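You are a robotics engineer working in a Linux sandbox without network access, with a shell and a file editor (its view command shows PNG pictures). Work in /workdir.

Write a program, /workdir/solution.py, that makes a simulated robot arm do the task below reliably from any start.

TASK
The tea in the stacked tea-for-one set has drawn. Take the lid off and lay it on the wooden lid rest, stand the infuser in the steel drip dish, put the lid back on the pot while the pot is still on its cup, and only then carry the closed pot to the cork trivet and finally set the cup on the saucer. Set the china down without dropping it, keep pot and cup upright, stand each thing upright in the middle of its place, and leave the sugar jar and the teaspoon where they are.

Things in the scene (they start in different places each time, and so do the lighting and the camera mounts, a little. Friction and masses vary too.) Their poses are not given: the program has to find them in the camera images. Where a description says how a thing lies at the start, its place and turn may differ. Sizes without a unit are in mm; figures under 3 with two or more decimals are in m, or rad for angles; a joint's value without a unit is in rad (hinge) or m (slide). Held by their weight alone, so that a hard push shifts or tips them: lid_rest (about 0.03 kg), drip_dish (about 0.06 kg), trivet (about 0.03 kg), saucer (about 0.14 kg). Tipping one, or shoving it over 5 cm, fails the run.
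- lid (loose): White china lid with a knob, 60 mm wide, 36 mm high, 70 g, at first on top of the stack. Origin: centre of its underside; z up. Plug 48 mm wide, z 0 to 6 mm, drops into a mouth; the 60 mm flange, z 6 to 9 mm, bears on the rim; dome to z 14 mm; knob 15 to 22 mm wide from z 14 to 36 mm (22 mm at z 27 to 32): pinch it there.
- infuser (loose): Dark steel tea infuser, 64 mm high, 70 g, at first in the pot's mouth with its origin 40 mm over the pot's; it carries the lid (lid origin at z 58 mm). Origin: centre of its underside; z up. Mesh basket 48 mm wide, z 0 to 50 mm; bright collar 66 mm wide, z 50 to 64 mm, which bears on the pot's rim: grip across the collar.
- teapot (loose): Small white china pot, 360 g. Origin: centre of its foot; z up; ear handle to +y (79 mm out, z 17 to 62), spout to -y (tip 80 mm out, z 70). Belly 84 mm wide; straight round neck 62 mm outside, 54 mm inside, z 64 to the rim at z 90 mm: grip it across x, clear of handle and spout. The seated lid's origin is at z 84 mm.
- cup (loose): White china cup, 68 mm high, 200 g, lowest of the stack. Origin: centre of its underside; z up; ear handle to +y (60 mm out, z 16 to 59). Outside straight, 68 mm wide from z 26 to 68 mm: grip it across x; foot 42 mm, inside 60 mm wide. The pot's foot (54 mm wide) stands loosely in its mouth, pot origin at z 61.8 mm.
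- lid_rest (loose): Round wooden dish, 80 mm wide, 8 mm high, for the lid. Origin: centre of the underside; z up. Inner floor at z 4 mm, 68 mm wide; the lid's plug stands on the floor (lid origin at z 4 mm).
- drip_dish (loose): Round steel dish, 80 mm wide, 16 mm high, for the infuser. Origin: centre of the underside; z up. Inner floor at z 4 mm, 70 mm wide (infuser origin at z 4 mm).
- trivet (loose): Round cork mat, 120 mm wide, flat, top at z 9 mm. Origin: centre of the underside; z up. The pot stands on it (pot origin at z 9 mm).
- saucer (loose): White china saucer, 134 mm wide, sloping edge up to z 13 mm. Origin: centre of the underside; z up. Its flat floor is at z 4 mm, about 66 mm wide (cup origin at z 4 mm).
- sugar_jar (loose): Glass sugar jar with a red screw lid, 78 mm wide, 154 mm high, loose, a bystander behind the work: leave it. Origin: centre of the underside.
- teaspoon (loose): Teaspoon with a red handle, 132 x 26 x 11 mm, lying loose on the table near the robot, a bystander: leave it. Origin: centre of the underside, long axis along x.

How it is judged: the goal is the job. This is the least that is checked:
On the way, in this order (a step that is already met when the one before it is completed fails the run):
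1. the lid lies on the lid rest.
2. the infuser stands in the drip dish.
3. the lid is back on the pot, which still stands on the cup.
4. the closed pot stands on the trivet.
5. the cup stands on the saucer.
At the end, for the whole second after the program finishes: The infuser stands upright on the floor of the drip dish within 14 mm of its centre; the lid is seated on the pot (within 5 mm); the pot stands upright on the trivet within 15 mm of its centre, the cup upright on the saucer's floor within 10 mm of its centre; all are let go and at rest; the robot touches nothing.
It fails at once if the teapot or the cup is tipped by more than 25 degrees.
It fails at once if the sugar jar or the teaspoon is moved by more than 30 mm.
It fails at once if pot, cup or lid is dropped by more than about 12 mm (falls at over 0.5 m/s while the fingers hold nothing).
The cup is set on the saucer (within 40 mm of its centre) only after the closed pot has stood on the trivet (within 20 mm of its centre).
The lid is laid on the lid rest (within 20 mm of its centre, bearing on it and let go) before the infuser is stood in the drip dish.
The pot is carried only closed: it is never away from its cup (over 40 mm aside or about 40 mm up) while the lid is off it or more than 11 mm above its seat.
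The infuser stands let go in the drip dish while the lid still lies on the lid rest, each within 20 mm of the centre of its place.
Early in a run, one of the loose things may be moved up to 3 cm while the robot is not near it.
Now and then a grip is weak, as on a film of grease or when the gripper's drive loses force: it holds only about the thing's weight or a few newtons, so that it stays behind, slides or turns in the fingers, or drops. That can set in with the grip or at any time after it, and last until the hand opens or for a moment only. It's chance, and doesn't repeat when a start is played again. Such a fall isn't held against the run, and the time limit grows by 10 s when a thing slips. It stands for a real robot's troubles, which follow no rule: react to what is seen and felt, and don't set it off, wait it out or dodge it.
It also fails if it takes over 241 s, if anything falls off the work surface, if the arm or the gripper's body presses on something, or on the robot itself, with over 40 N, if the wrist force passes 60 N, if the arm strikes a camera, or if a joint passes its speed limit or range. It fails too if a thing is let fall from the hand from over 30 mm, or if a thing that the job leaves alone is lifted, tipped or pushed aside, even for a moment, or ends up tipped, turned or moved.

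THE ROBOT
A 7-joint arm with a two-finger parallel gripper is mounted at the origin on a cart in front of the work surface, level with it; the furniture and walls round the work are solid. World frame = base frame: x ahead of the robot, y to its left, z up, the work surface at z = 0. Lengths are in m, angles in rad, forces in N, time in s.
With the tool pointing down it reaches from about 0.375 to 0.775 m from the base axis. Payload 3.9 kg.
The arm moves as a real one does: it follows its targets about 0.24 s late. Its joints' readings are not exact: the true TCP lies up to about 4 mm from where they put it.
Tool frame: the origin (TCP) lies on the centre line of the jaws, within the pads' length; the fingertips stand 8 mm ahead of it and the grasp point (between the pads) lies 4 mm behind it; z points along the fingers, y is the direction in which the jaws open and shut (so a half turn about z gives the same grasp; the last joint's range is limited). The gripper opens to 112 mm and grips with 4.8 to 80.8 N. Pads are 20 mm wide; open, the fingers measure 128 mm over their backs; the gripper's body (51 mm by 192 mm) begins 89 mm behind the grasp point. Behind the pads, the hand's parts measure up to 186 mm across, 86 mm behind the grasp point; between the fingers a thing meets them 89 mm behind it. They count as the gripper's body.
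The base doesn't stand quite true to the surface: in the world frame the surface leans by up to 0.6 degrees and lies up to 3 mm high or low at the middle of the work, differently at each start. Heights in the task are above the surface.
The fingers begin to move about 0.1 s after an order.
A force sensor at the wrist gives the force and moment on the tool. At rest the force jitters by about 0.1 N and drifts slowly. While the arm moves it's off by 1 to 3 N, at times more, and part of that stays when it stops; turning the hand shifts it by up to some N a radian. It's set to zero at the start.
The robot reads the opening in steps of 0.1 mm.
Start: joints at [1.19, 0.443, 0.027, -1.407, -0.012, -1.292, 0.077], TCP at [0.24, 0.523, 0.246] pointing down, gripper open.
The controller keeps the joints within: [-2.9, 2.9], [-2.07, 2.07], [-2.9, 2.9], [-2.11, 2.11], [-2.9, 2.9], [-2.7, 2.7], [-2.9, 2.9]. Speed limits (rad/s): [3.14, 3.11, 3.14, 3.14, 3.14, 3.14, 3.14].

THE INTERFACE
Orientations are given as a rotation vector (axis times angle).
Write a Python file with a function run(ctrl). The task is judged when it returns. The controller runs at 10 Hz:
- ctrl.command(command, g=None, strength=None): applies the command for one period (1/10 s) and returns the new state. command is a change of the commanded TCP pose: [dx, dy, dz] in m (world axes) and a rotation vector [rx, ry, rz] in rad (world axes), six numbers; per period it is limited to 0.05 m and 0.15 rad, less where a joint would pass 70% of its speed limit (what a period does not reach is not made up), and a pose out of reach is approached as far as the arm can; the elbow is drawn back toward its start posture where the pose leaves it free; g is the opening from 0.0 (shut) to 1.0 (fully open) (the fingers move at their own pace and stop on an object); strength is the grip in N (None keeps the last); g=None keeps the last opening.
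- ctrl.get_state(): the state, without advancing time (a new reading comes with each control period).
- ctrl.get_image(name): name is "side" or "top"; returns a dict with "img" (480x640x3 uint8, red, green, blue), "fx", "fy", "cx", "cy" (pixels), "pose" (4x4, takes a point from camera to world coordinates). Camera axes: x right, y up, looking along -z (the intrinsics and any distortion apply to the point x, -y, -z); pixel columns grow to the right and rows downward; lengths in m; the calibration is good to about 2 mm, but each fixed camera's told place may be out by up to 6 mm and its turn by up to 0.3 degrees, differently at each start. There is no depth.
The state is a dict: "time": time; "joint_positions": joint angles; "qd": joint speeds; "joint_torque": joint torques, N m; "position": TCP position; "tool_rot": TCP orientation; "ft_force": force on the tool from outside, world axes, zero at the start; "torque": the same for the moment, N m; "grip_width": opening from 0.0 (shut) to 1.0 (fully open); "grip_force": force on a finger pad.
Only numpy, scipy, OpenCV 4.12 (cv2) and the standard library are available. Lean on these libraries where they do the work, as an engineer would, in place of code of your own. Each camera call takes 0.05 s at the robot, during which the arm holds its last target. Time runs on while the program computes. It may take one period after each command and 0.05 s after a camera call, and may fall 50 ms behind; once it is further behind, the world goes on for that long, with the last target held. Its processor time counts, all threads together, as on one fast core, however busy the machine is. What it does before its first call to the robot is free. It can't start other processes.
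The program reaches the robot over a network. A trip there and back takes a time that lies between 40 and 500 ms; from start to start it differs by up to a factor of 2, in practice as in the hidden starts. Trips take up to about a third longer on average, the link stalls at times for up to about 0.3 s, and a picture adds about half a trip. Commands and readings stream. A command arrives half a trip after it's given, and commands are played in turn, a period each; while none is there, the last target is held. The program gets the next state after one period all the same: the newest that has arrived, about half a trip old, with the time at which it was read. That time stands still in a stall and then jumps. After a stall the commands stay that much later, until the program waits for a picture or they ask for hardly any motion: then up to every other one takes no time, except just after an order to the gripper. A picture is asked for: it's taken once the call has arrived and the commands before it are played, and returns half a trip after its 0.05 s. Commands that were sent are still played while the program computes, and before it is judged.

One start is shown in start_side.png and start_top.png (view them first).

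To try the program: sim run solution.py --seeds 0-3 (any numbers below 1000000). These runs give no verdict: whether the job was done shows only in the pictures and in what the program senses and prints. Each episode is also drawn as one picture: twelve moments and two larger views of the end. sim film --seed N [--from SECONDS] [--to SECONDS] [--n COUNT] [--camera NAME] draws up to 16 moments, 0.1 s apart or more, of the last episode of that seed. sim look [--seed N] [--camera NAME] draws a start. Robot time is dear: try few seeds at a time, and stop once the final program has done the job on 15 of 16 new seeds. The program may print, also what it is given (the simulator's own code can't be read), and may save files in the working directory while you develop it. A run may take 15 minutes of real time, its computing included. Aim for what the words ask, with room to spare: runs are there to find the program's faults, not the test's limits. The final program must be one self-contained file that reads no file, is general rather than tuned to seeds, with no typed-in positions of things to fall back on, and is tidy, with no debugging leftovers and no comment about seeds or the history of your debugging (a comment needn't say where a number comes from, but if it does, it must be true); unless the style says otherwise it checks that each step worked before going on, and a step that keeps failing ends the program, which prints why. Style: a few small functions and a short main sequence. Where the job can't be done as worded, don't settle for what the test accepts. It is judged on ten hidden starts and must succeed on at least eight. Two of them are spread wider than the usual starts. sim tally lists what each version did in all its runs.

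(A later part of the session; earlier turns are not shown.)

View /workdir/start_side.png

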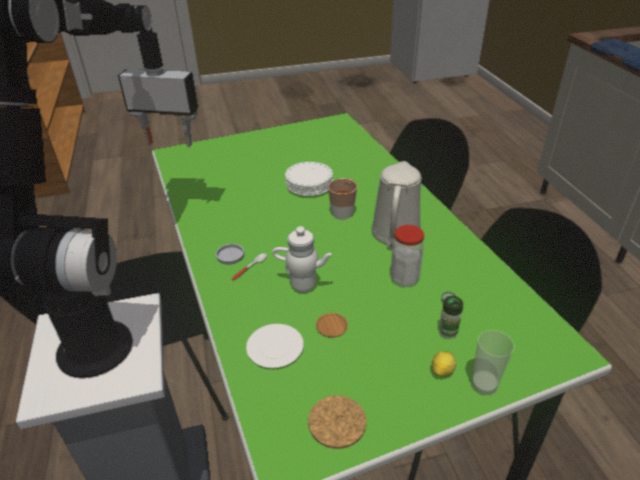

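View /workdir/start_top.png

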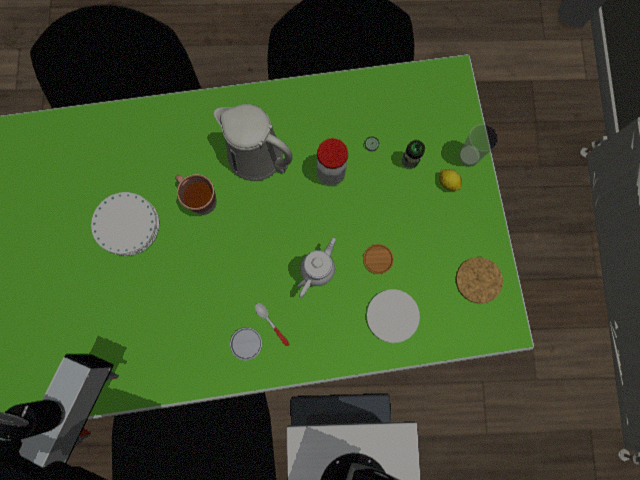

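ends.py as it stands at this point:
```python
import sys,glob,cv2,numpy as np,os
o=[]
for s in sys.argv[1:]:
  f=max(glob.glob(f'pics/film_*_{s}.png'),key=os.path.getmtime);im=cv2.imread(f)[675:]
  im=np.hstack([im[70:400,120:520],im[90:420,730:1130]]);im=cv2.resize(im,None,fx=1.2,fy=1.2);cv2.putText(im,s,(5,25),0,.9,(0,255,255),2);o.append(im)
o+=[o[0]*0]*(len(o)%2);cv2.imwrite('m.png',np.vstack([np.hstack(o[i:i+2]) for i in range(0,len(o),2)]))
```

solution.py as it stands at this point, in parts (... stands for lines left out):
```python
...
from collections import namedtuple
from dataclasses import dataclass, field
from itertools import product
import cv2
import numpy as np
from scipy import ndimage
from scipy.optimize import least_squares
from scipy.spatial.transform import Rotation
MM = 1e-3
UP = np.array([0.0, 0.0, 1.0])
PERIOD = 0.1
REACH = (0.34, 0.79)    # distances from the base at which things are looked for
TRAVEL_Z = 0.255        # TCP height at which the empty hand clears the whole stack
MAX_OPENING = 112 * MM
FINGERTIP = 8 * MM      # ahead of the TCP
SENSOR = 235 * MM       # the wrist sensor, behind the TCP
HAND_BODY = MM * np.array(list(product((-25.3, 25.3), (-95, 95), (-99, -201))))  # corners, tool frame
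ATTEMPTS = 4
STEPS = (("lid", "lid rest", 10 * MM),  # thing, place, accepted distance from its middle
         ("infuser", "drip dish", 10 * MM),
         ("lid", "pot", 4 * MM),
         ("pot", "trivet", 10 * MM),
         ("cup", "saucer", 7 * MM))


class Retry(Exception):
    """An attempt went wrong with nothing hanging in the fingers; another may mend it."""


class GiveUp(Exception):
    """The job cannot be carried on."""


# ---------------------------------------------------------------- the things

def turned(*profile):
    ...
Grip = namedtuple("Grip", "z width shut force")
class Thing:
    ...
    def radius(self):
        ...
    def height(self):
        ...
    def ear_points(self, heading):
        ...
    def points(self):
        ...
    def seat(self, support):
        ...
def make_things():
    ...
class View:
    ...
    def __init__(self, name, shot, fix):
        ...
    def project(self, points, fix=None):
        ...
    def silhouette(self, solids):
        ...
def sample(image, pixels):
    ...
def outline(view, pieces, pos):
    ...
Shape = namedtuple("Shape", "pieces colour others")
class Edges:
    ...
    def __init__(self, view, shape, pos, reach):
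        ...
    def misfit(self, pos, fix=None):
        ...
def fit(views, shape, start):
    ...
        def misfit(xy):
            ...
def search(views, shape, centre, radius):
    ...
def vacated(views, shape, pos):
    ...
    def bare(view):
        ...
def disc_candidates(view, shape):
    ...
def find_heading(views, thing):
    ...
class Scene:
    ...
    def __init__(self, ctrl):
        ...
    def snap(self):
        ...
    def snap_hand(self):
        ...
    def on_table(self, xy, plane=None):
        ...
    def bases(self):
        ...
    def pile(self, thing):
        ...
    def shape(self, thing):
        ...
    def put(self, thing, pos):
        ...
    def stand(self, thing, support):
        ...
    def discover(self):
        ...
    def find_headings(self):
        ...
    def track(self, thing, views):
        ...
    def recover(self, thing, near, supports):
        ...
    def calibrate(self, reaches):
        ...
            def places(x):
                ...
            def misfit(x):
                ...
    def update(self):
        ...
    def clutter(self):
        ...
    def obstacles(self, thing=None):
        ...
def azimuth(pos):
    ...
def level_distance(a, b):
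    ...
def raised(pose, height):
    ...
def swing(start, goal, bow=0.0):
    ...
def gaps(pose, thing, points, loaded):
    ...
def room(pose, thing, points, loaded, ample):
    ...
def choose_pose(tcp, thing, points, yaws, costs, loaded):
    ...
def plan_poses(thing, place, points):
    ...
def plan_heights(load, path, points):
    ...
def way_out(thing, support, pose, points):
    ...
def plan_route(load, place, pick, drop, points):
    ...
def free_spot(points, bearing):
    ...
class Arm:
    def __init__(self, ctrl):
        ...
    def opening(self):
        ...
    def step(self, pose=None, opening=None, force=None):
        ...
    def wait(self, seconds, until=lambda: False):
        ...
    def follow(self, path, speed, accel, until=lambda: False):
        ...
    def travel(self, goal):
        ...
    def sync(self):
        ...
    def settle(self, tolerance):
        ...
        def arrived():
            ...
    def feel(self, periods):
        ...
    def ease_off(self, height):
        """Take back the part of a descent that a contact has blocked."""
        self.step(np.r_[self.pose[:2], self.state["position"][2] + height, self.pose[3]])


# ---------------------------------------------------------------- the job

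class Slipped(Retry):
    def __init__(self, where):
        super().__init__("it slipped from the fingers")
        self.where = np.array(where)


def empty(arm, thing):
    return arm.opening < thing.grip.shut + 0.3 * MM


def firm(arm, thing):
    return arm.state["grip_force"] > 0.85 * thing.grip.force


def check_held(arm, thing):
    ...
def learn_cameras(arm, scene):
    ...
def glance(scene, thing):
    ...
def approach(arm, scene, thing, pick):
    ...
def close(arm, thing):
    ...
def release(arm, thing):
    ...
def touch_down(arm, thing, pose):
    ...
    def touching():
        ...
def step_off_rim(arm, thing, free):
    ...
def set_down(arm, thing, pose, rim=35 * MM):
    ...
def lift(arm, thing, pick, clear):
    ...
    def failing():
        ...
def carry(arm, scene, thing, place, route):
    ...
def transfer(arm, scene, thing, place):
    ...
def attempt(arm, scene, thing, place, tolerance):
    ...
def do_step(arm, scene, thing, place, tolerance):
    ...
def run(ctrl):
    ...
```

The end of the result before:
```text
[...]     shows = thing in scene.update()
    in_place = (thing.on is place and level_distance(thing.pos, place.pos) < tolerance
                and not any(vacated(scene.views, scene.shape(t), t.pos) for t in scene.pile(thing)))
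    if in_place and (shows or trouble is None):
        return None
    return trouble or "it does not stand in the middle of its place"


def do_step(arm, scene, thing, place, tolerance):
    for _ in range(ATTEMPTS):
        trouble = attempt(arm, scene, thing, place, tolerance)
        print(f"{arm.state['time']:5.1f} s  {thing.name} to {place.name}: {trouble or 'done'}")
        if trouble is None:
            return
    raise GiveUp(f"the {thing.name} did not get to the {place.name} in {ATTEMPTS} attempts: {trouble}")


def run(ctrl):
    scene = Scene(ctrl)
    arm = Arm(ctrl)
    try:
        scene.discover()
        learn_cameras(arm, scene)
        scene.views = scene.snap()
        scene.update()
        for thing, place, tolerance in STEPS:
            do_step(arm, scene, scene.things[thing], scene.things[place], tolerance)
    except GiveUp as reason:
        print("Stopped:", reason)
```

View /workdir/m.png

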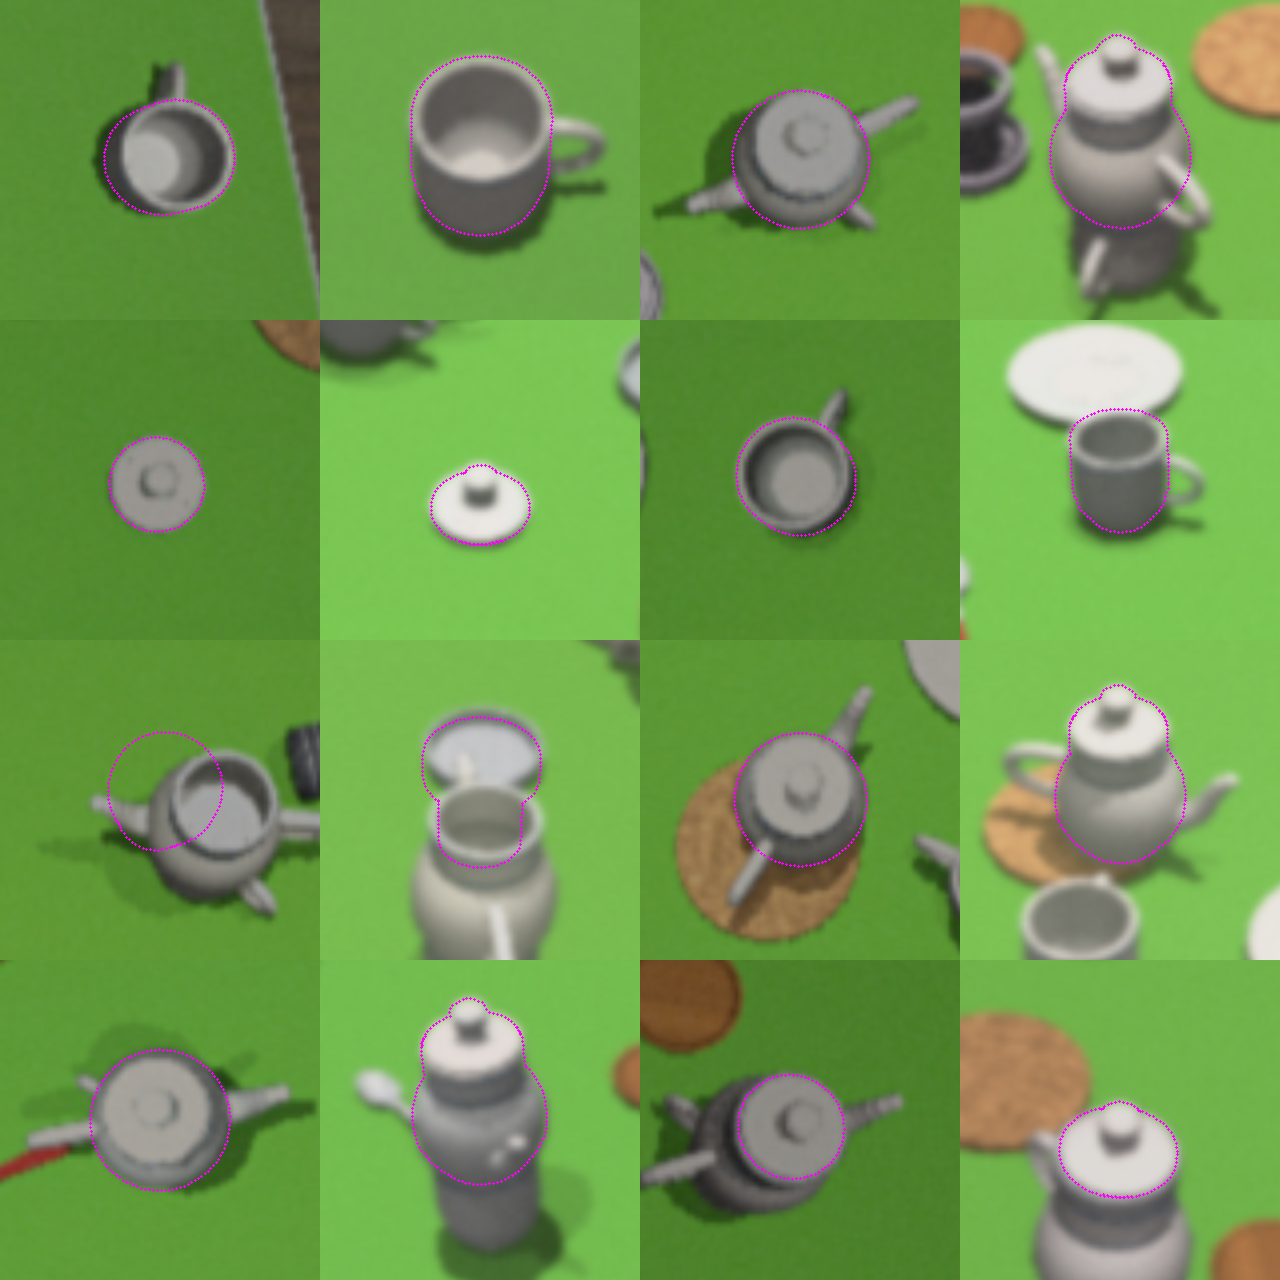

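```bash
cd /workdir; python3 - <<'E'
t=open('solution.py').read()
a=t.index("class Slipped");b=t.index("def empty(");t=t[:a]+t[b:]
t=t.replace('class GiveUp(','''class Slipped(Retry):
    """The load left the fingers with the TCP at `where`."""

    def __init__(self, where):
        super().__init__("it slipped from the fingers")
        self.where = np.array(where)


class GiveUp(''')
open('solution.py','w').write(t)
E
python3 -m pyflakes solution.py; md5sum solution.py; sim run solution.py --seeds 1000-1005 | tee f1.log | grep -v 'printed\|drawn'; python3 ends.py 1000 1001 1002 1003 1004 1005
```

View /workdir/m.png

```text
a341a032c54ae5e61ae3f912fe5bd87c  solution.py
seed 1000: ran (153.44 s, 1.9 s of it while the program computed)
  peaks (forces smoothed over 0.04 s; joint_speed as a share of its limit): {'wrist_N': 11.76, 'joint_speed': 0.28}
     45.2 s  lid to lid rest: done
     73.4 s  infuser to drip dish: done
     98.1 s  lid to pot: done
    125.1 s  pot to trivet: done
    151.2 s  cup to saucer: done
seed 1001: ran (150.3 s, 2.22 s of it while the program computed)
  peaks (forces smoothed over 0.04 s; joint_speed as a share of its limit): {'wrist_N': 11.37, 'joint_speed': 0.3}
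     46.1 s  lid to lid rest: done
     70.8 s  infuser to drip dish: done
     95.3 s  lid to pot: done
    121.8 s  pot to trivet: done
    147.9 s  cup to saucer: done
seed 1002: ran (160.57 s, 2.12 s of it while the program computed)
  peaks (forces smoothed over 0.04 s; joint_speed as a share of its limit): {'wrist_N': 12.72, 'joint_speed': 0.32}
     48.0 s  lid to lid rest: done
     77.0 s  infuser to drip dish: done
    103.2 s  lid to pot: done
    129.7 s  pot to trivet: done
    158.2 s  cup to saucer: done
seed 1003: ran (148.5 s, 2.17 s of it while the program computed)
  peaks (forces smoothed over 0.04 s; joint_speed as a share of its limit): {'wrist_N': 16.21, 'joint_speed': 0.41}
     45.5 s  lid to lid rest: done
     70.2 s  infuser to drip dish: done
     96.7 s  lid to pot: done
    120.8 s  pot to trivet: done
    146.2 s  cup to saucer: done
seed 1004: ran (163.85 s, 2.3 s of it while the program computed)
  peaks (forces smoothed over 0.04 s; joint_speed as a share of its limit): {'wrist_N': 13.91, 'joint_speed': 0.28}
     49.3 s  lid to lid rest: done
     78.8 s  infuser to drip dish: done
    107.1 s  lid to pot: done
    133.5 s  pot to trivet: done
    161.4 s  cup to saucer: done
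seed 1005: ran (165.22 s, 2.2 s of it while the program computed)
  peaks (forces smoothed over 0.04 s; joint_speed as a share of its limit): {'wrist_N': 15.33, 'joint_speed': 0.31}
     48.4 s  lid to lid rest: done
             weak grip on the infuser: gripping anew
     78.1 s  infuser to drip dish: done
    106.2 s  lid to pot: done
    133.4 s  pot to trivet: done
    162.3 s  cup to saucer: done
6 run
```

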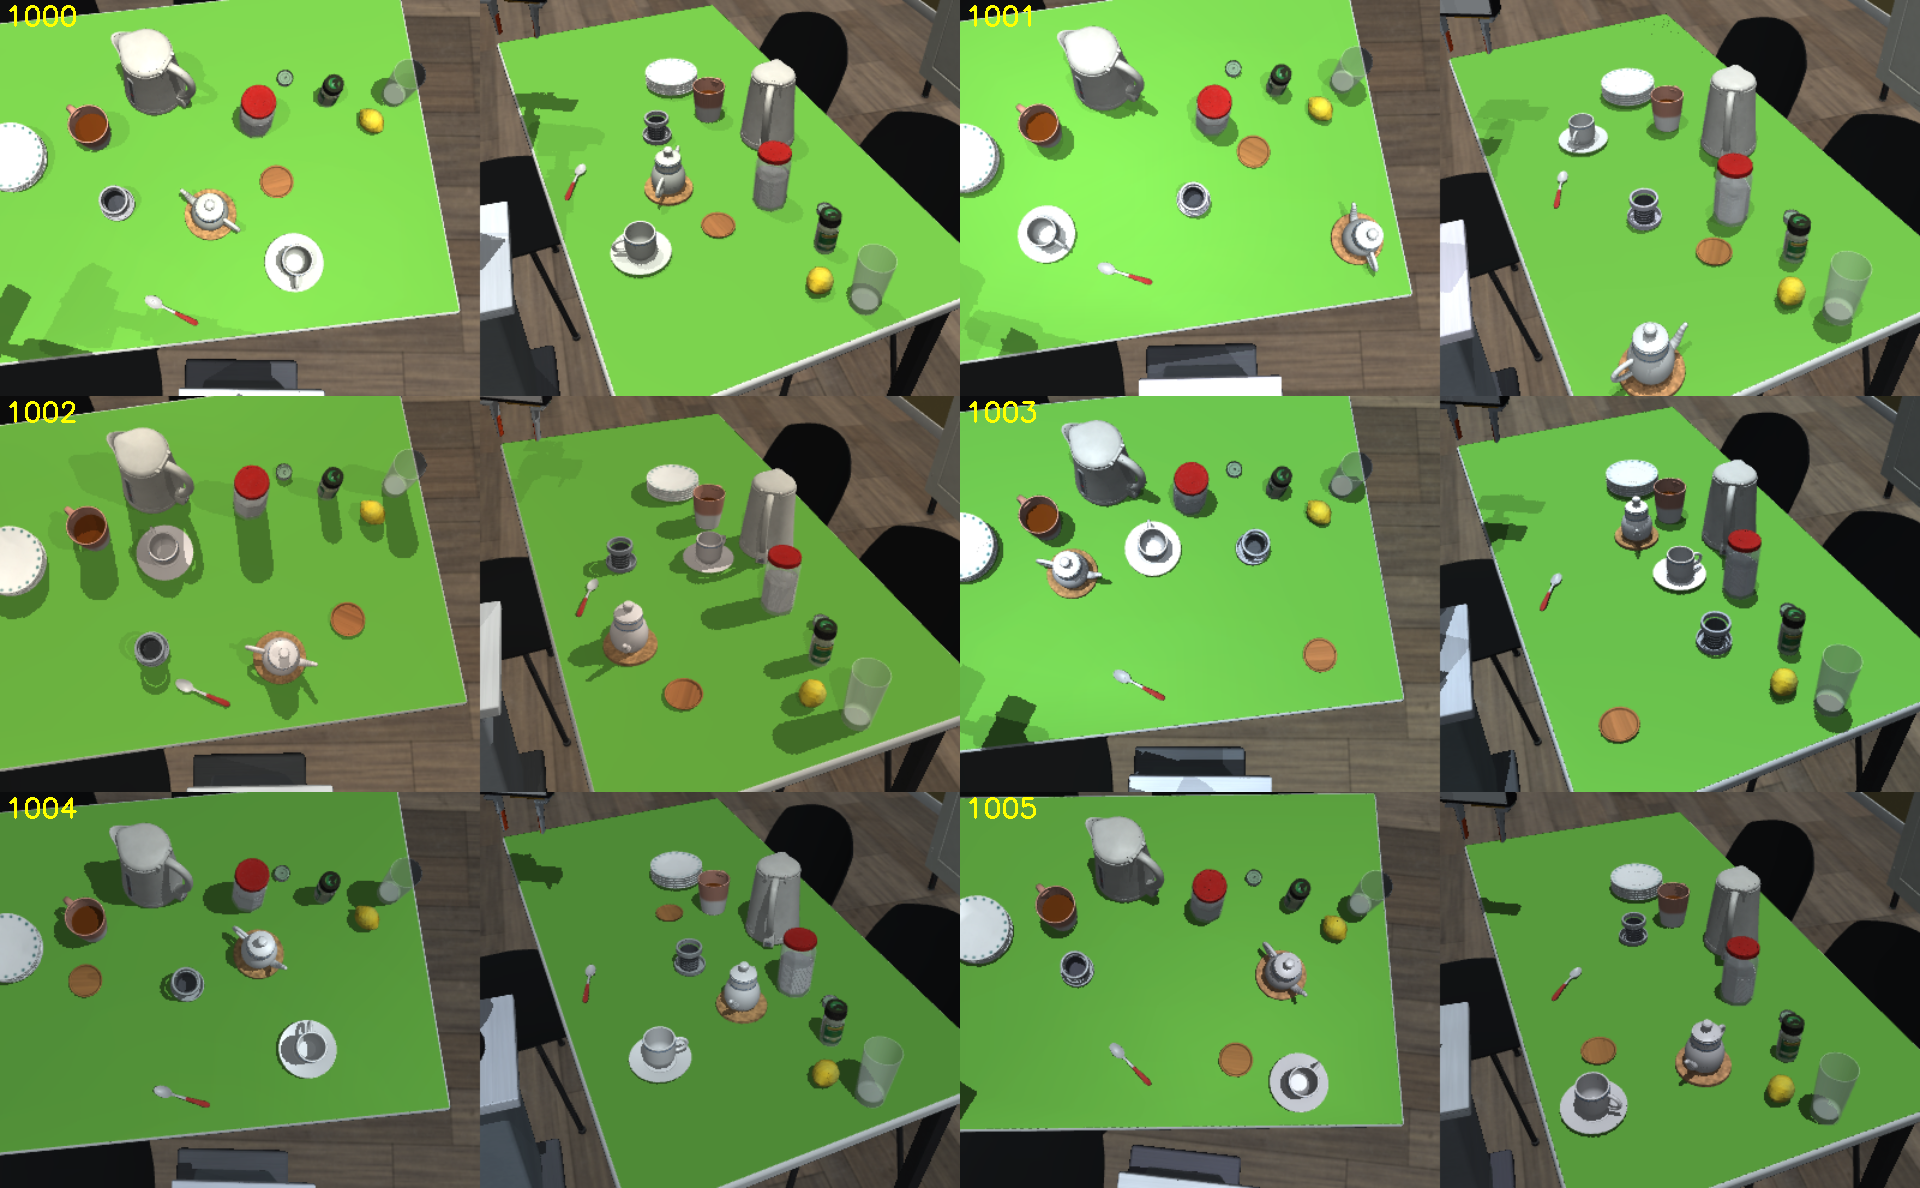

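```bash
cd /workdir; sim run solution.py --seeds 1006-1010 | tee f2.log | grep -v 'printed\|drawn'; python3 ends.py 1006 1007 1008 1009 1010
```

View /workdir/m.png

```text
seed 1006: ran (157.99 s, 2.18 s of it while the program computed)
  peaks (forces smoothed over 0.04 s; joint_speed as a share of its limit): {'wrist_N': 23.61, 'joint_speed': 0.28}
     48.0 s  lid to lid rest: done
     72.0 s  infuser to drip dish: done
     99.7 s  lid to pot: done
    126.8 s  pot to trivet: done
    155.4 s  cup to saucer: done
seed 1007: ran (162.17 s, 2.87 s of it while the program computed)
  peaks (forces smoothed over 0.04 s; joint_speed as a share of its limit): {'wrist_N': 27.81, 'joint_speed': 0.39}
     44.3 s  lid to lid rest: done
     69.2 s  infuser to drip dish: done
             weak grip on the lid: gripping anew
     98.9 s  lid to pot: done
    122.0 s  pot to trivet: done
    135.1 s  cup to saucer: it slipped from the fingers
    159.8 s  cup to saucer: done
seed 1008: ran (160.47 s, 2.58 s of it while the program computed)
  peaks (forces smoothed over 0.04 s; joint_speed as a share of its limit): {'wrist_N': 15.75, 'joint_speed': 0.34}
     47.6 s  lid to lid rest: done
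     72.3 s  infuser to drip dish: done
     98.3 s  lid to pot: done
    127.3 s  pot to trivet: done
    157.8 s  cup to saucer: done
seed 1009: ran (150.76 s, 1.93 s of it while the program computed)
  peaks (forces smoothed over 0.04 s; joint_speed as a share of its limit): {'wrist_N': 12.01, 'joint_speed': 0.38}
     45.8 s  lid to lid rest: done
     73.2 s  infuser to drip dish: done
     96.9 s  lid to pot: done
    121.7 s  pot to trivet: done
    148.5 s  cup to saucer: done
seed 1010: ran (141.72 s, 2.13 s of it while the program computed)
  peaks (forces smoothed over 0.04 s; joint_speed as a share of its limit): {'wrist_N': 14.7, 'joint_speed': 0.31}
     42.1 s  lid to lid rest: done
     68.5 s  infuser to drip dish: done
     92.3 s  lid to pot: done
    116.1 s  pot to trivet: done
    139.4 s  cup to saucer: done
5 run
```

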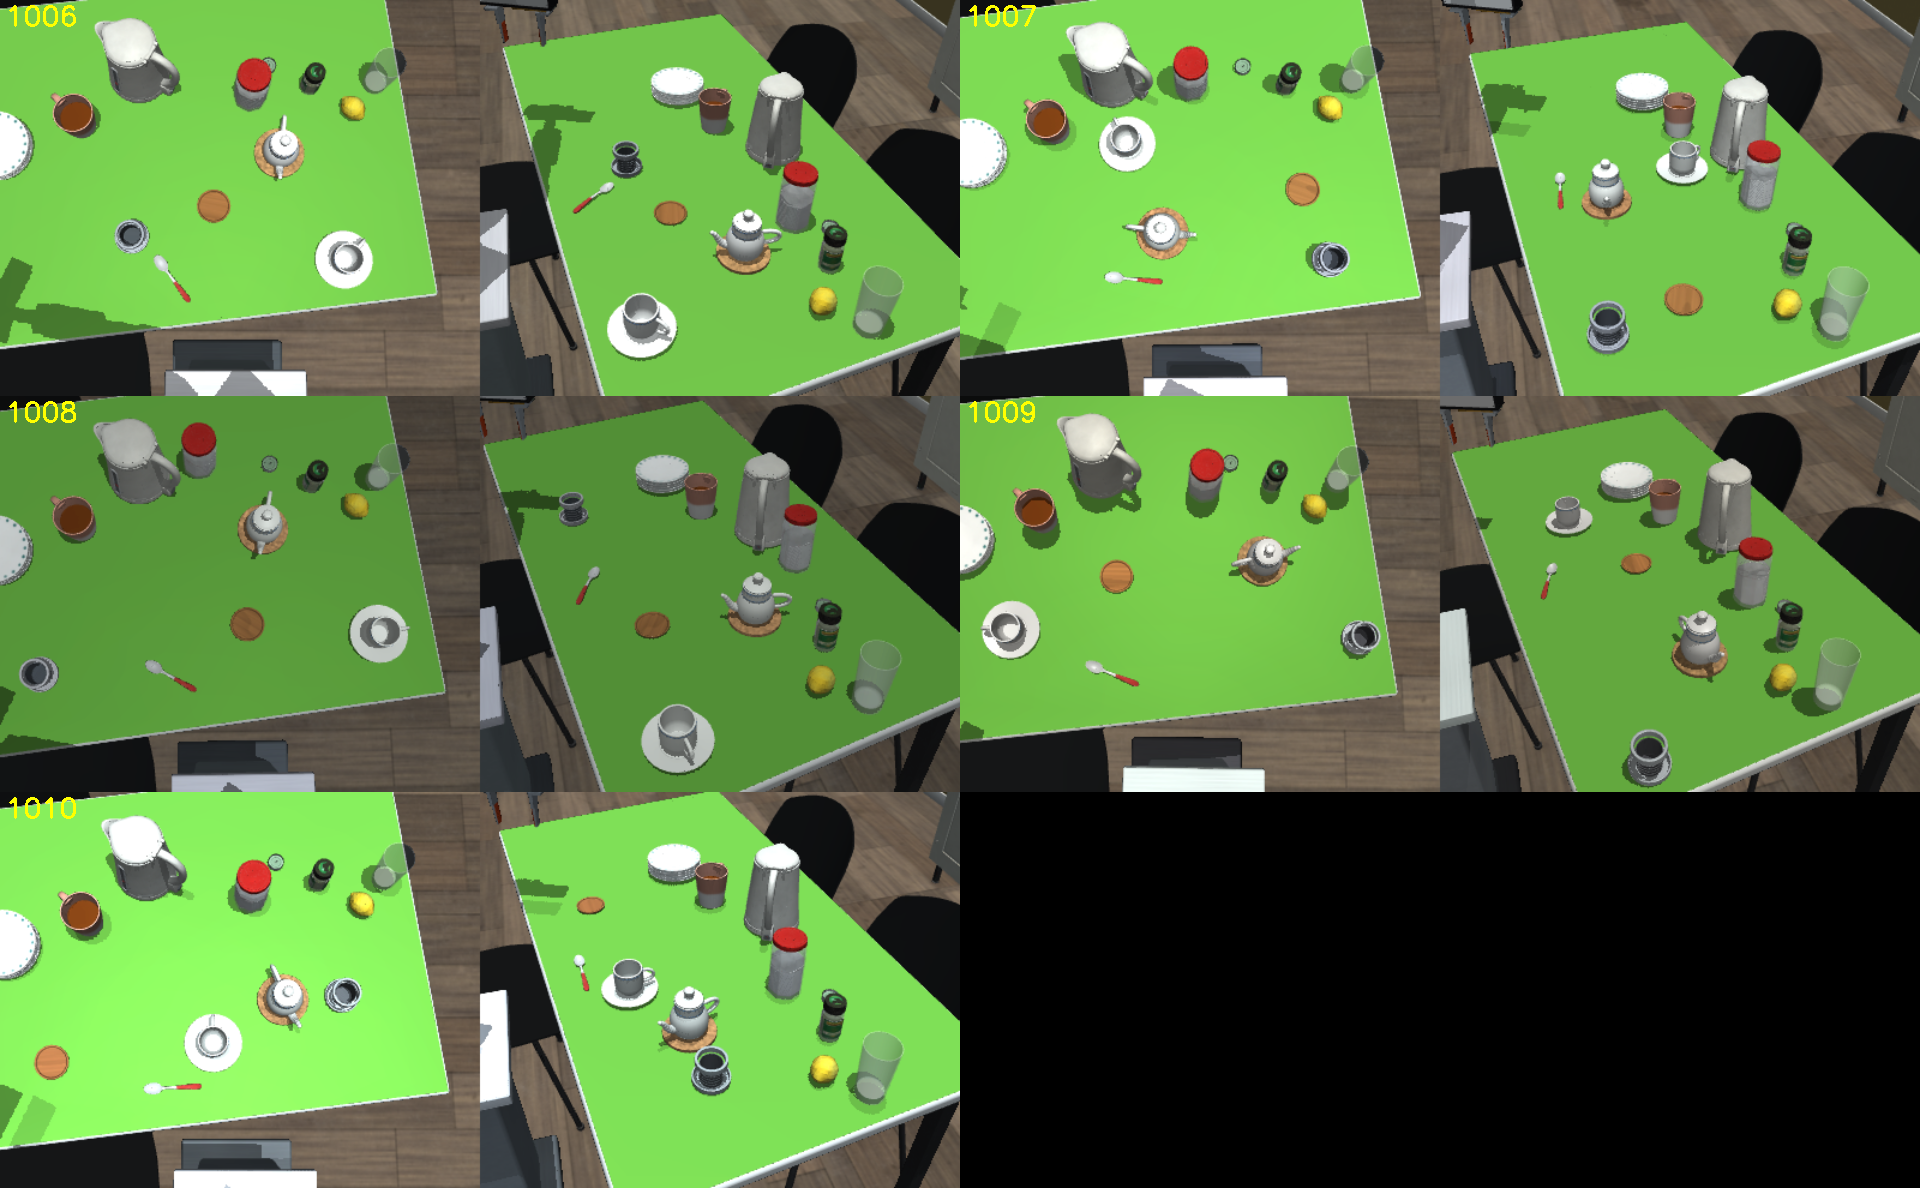

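```bash
cd /workdir; sim run solution.py --seeds 1011-1015 | tee f3.log | grep -v 'printed\|drawn'; python3 ends.py 1011 1012 1013 1014 1015; f=$(sim film --seed 1007 --from 129.5 --to 133 --n 12 --camera side | awk '{print $2}'); cp $f p.png
```

View /workdir/m.png

View /workdir/p.png

```text
seed 1011: ran (148.56 s, 2.22 s of it while the program computed)
  peaks (forces smoothed over 0.04 s; joint_speed as a share of its limit): {'wrist_N': 21.52, 'joint_speed': 0.31}
     44.3 s  lid to lid rest: done
             weak grip on the infuser: gripping anew
     71.1 s  infuser to drip dish: done
     96.4 s  lid to pot: done
    121.1 s  pot to trivet: done
    146.1 s  cup to saucer: done
seed 1012: ran (156.44 s, 2.16 s of it while the program computed)
  peaks (forces smoothed over 0.04 s; joint_speed as a share of its limit): {'wrist_N': 18.72, 'joint_speed': 0.26}
     48.5 s  lid to lid rest: done
     74.0 s  infuser to drip dish: done
    101.2 s  lid to pot: done
    127.4 s  pot to trivet: done
    153.9 s  cup to saucer: done
seed 1013: ran (159.69 s, 2.05 s of it while the program computed)
  peaks (forces smoothed over 0.04 s; joint_speed as a share of its limit): {'wrist_N': 11.43, 'joint_speed': 0.41}
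     48.1 s  lid to lid rest: done
     75.7 s  infuser to drip dish: done
    100.6 s  lid to pot: done
    129.2 s  pot to trivet: done
    157.0 s  cup to saucer: done
seed 1014: ran (179.26 s, 2.21 s of it while the program computed)
  peaks (forces smoothed over 0.04 s; joint_speed as a share of its limit): {'wrist_N': 13.56, 'joint_speed': 0.25}
     52.2 s  lid to lid rest: done
     83.9 s  infuser to drip dish: done
    114.1 s  lid to pot: done
    145.2 s  pot to trivet: done
    176.5 s  cup to saucer: done
seed 1015: ran (164.93 s, 2.31 s of it while the program computed)
  peaks (forces smoothed over 0.04 s; joint_speed as a share of its limit): {'wrist_N': 17.59, 'joint_speed': 0.34}
     50.8 s  lid to lid rest: done
     80.1 s  infuser to drip dish: done
    106.0 s  lid to pot: done
    132.2 s  pot to trivet: done
    162.1 s  cup to saucer: done
5 run
```

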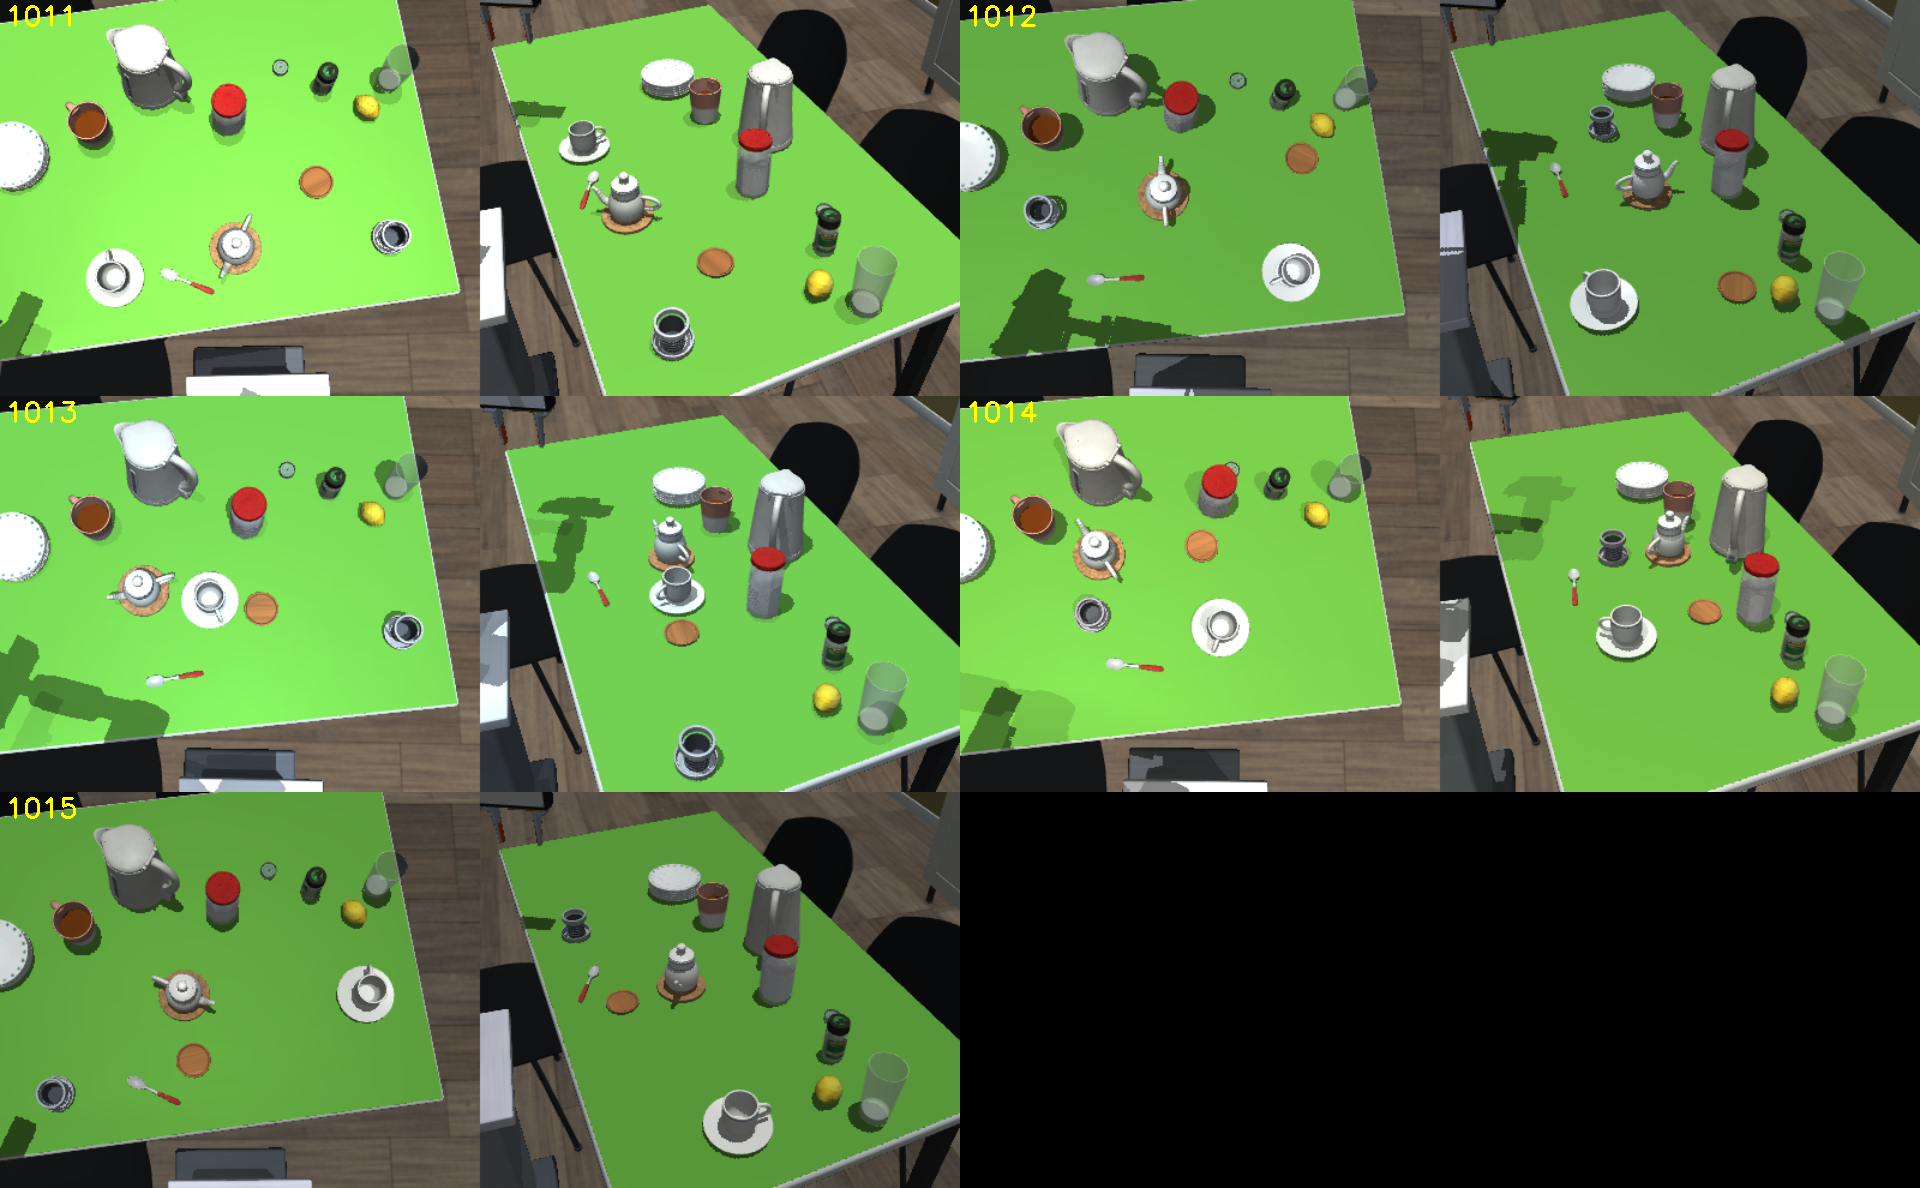

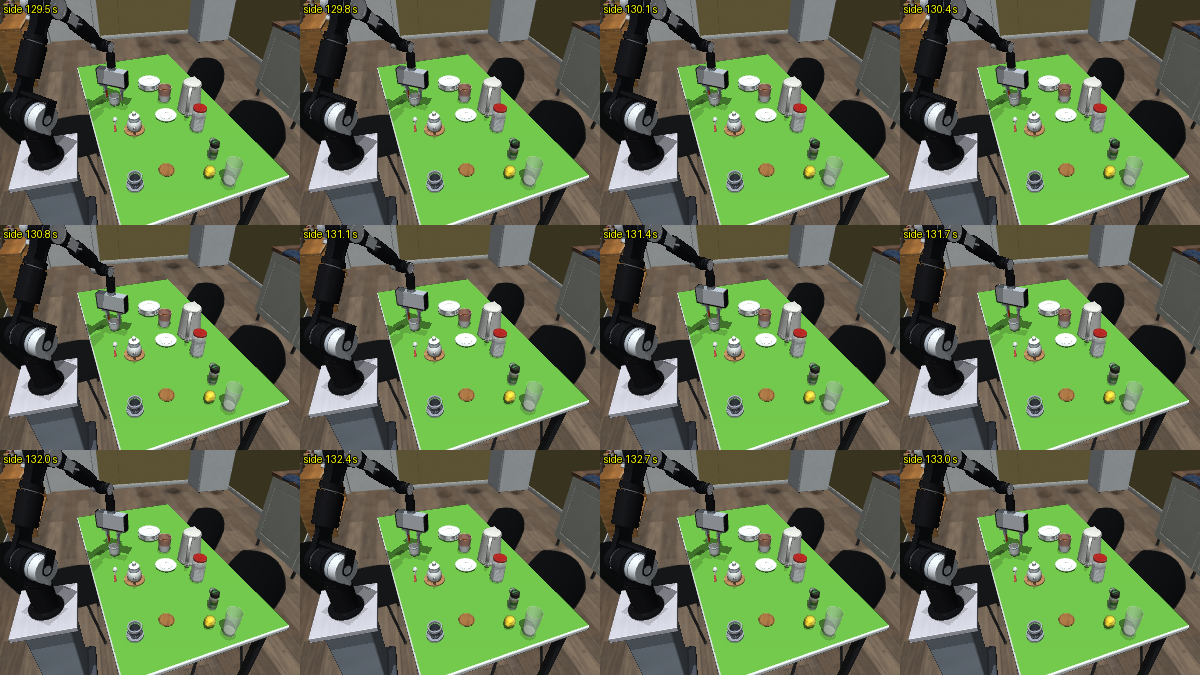

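```bash
cd /workdir && md5sum solution.py && wc -l solution.py && sim tally | tail -40
```

```text
a341a032c54ae5e61ae3f912fe5bd87c  solution.py
816 solution.py
versions 1-1: 1 runs
version 2, grab.py: 24 runs, on seeds 0-23; peak wrist force 0 N, highest fall 0 mm, largest shift of a thing to be left alone 0 mm
version 3, dev.py: 2 runs, on seeds 0-1; peak wrist force 23 N, highest fall 1 mm, largest shift of a thing to be left alone 0 mm
version 4, dev.py: 3 runs, on seeds 2-4; peak wrist force 20 N, highest fall 1 mm, largest shift of a thing to be left alone 0 mm
version 5, dev.py: 4 runs, on seeds 3-6; peak wrist force 25 N, highest fall 1 mm, largest shift of a thing to be left alone 0 mm
version 6, dev.py: 1 runs, on seeds 7; peak wrist force 24 N, highest fall 70 mm, largest shift of a thing to be left alone 0 mm
version 7, dev.py: 1 runs, on seeds 8; peak wrist force 12 N, highest fall 59 mm, largest shift of a thing to be left alone 0 mm
version 8, dev.py: 1 runs, on seeds 9; peak wrist force 24 N, highest fall 59 mm, largest shift of a thing to be left alone 0 mm
version 9, dev.py: 1 runs, on seeds 21; peak wrist force 15 N, highest fall 1 mm, largest shift of a thing to be left alone 0 mm
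version 10, dev.py: 4 runs, on seeds 100-103; peak wrist force 23 N, highest fall 1 mm, largest shift of a thing to be left alone 0 mm
version 11, dev.py: 1 runs, on seeds 21; peak wrist force 25 N, highest fall 0 mm, largest shift of a thing to be left alone 0 mm
version 12, dev.py: 6 runs, on seeds 200-205; peak wrist force 20 N, highest fall 9 mm, largest shift of a thing to be left alone 0 mm
version 13, solution.py as it stands: 16 runs, on seeds 1000-1015; peak wrist force 28 N, highest fall 2 mm, largest shift of a thing to be left alone 0 mm
```

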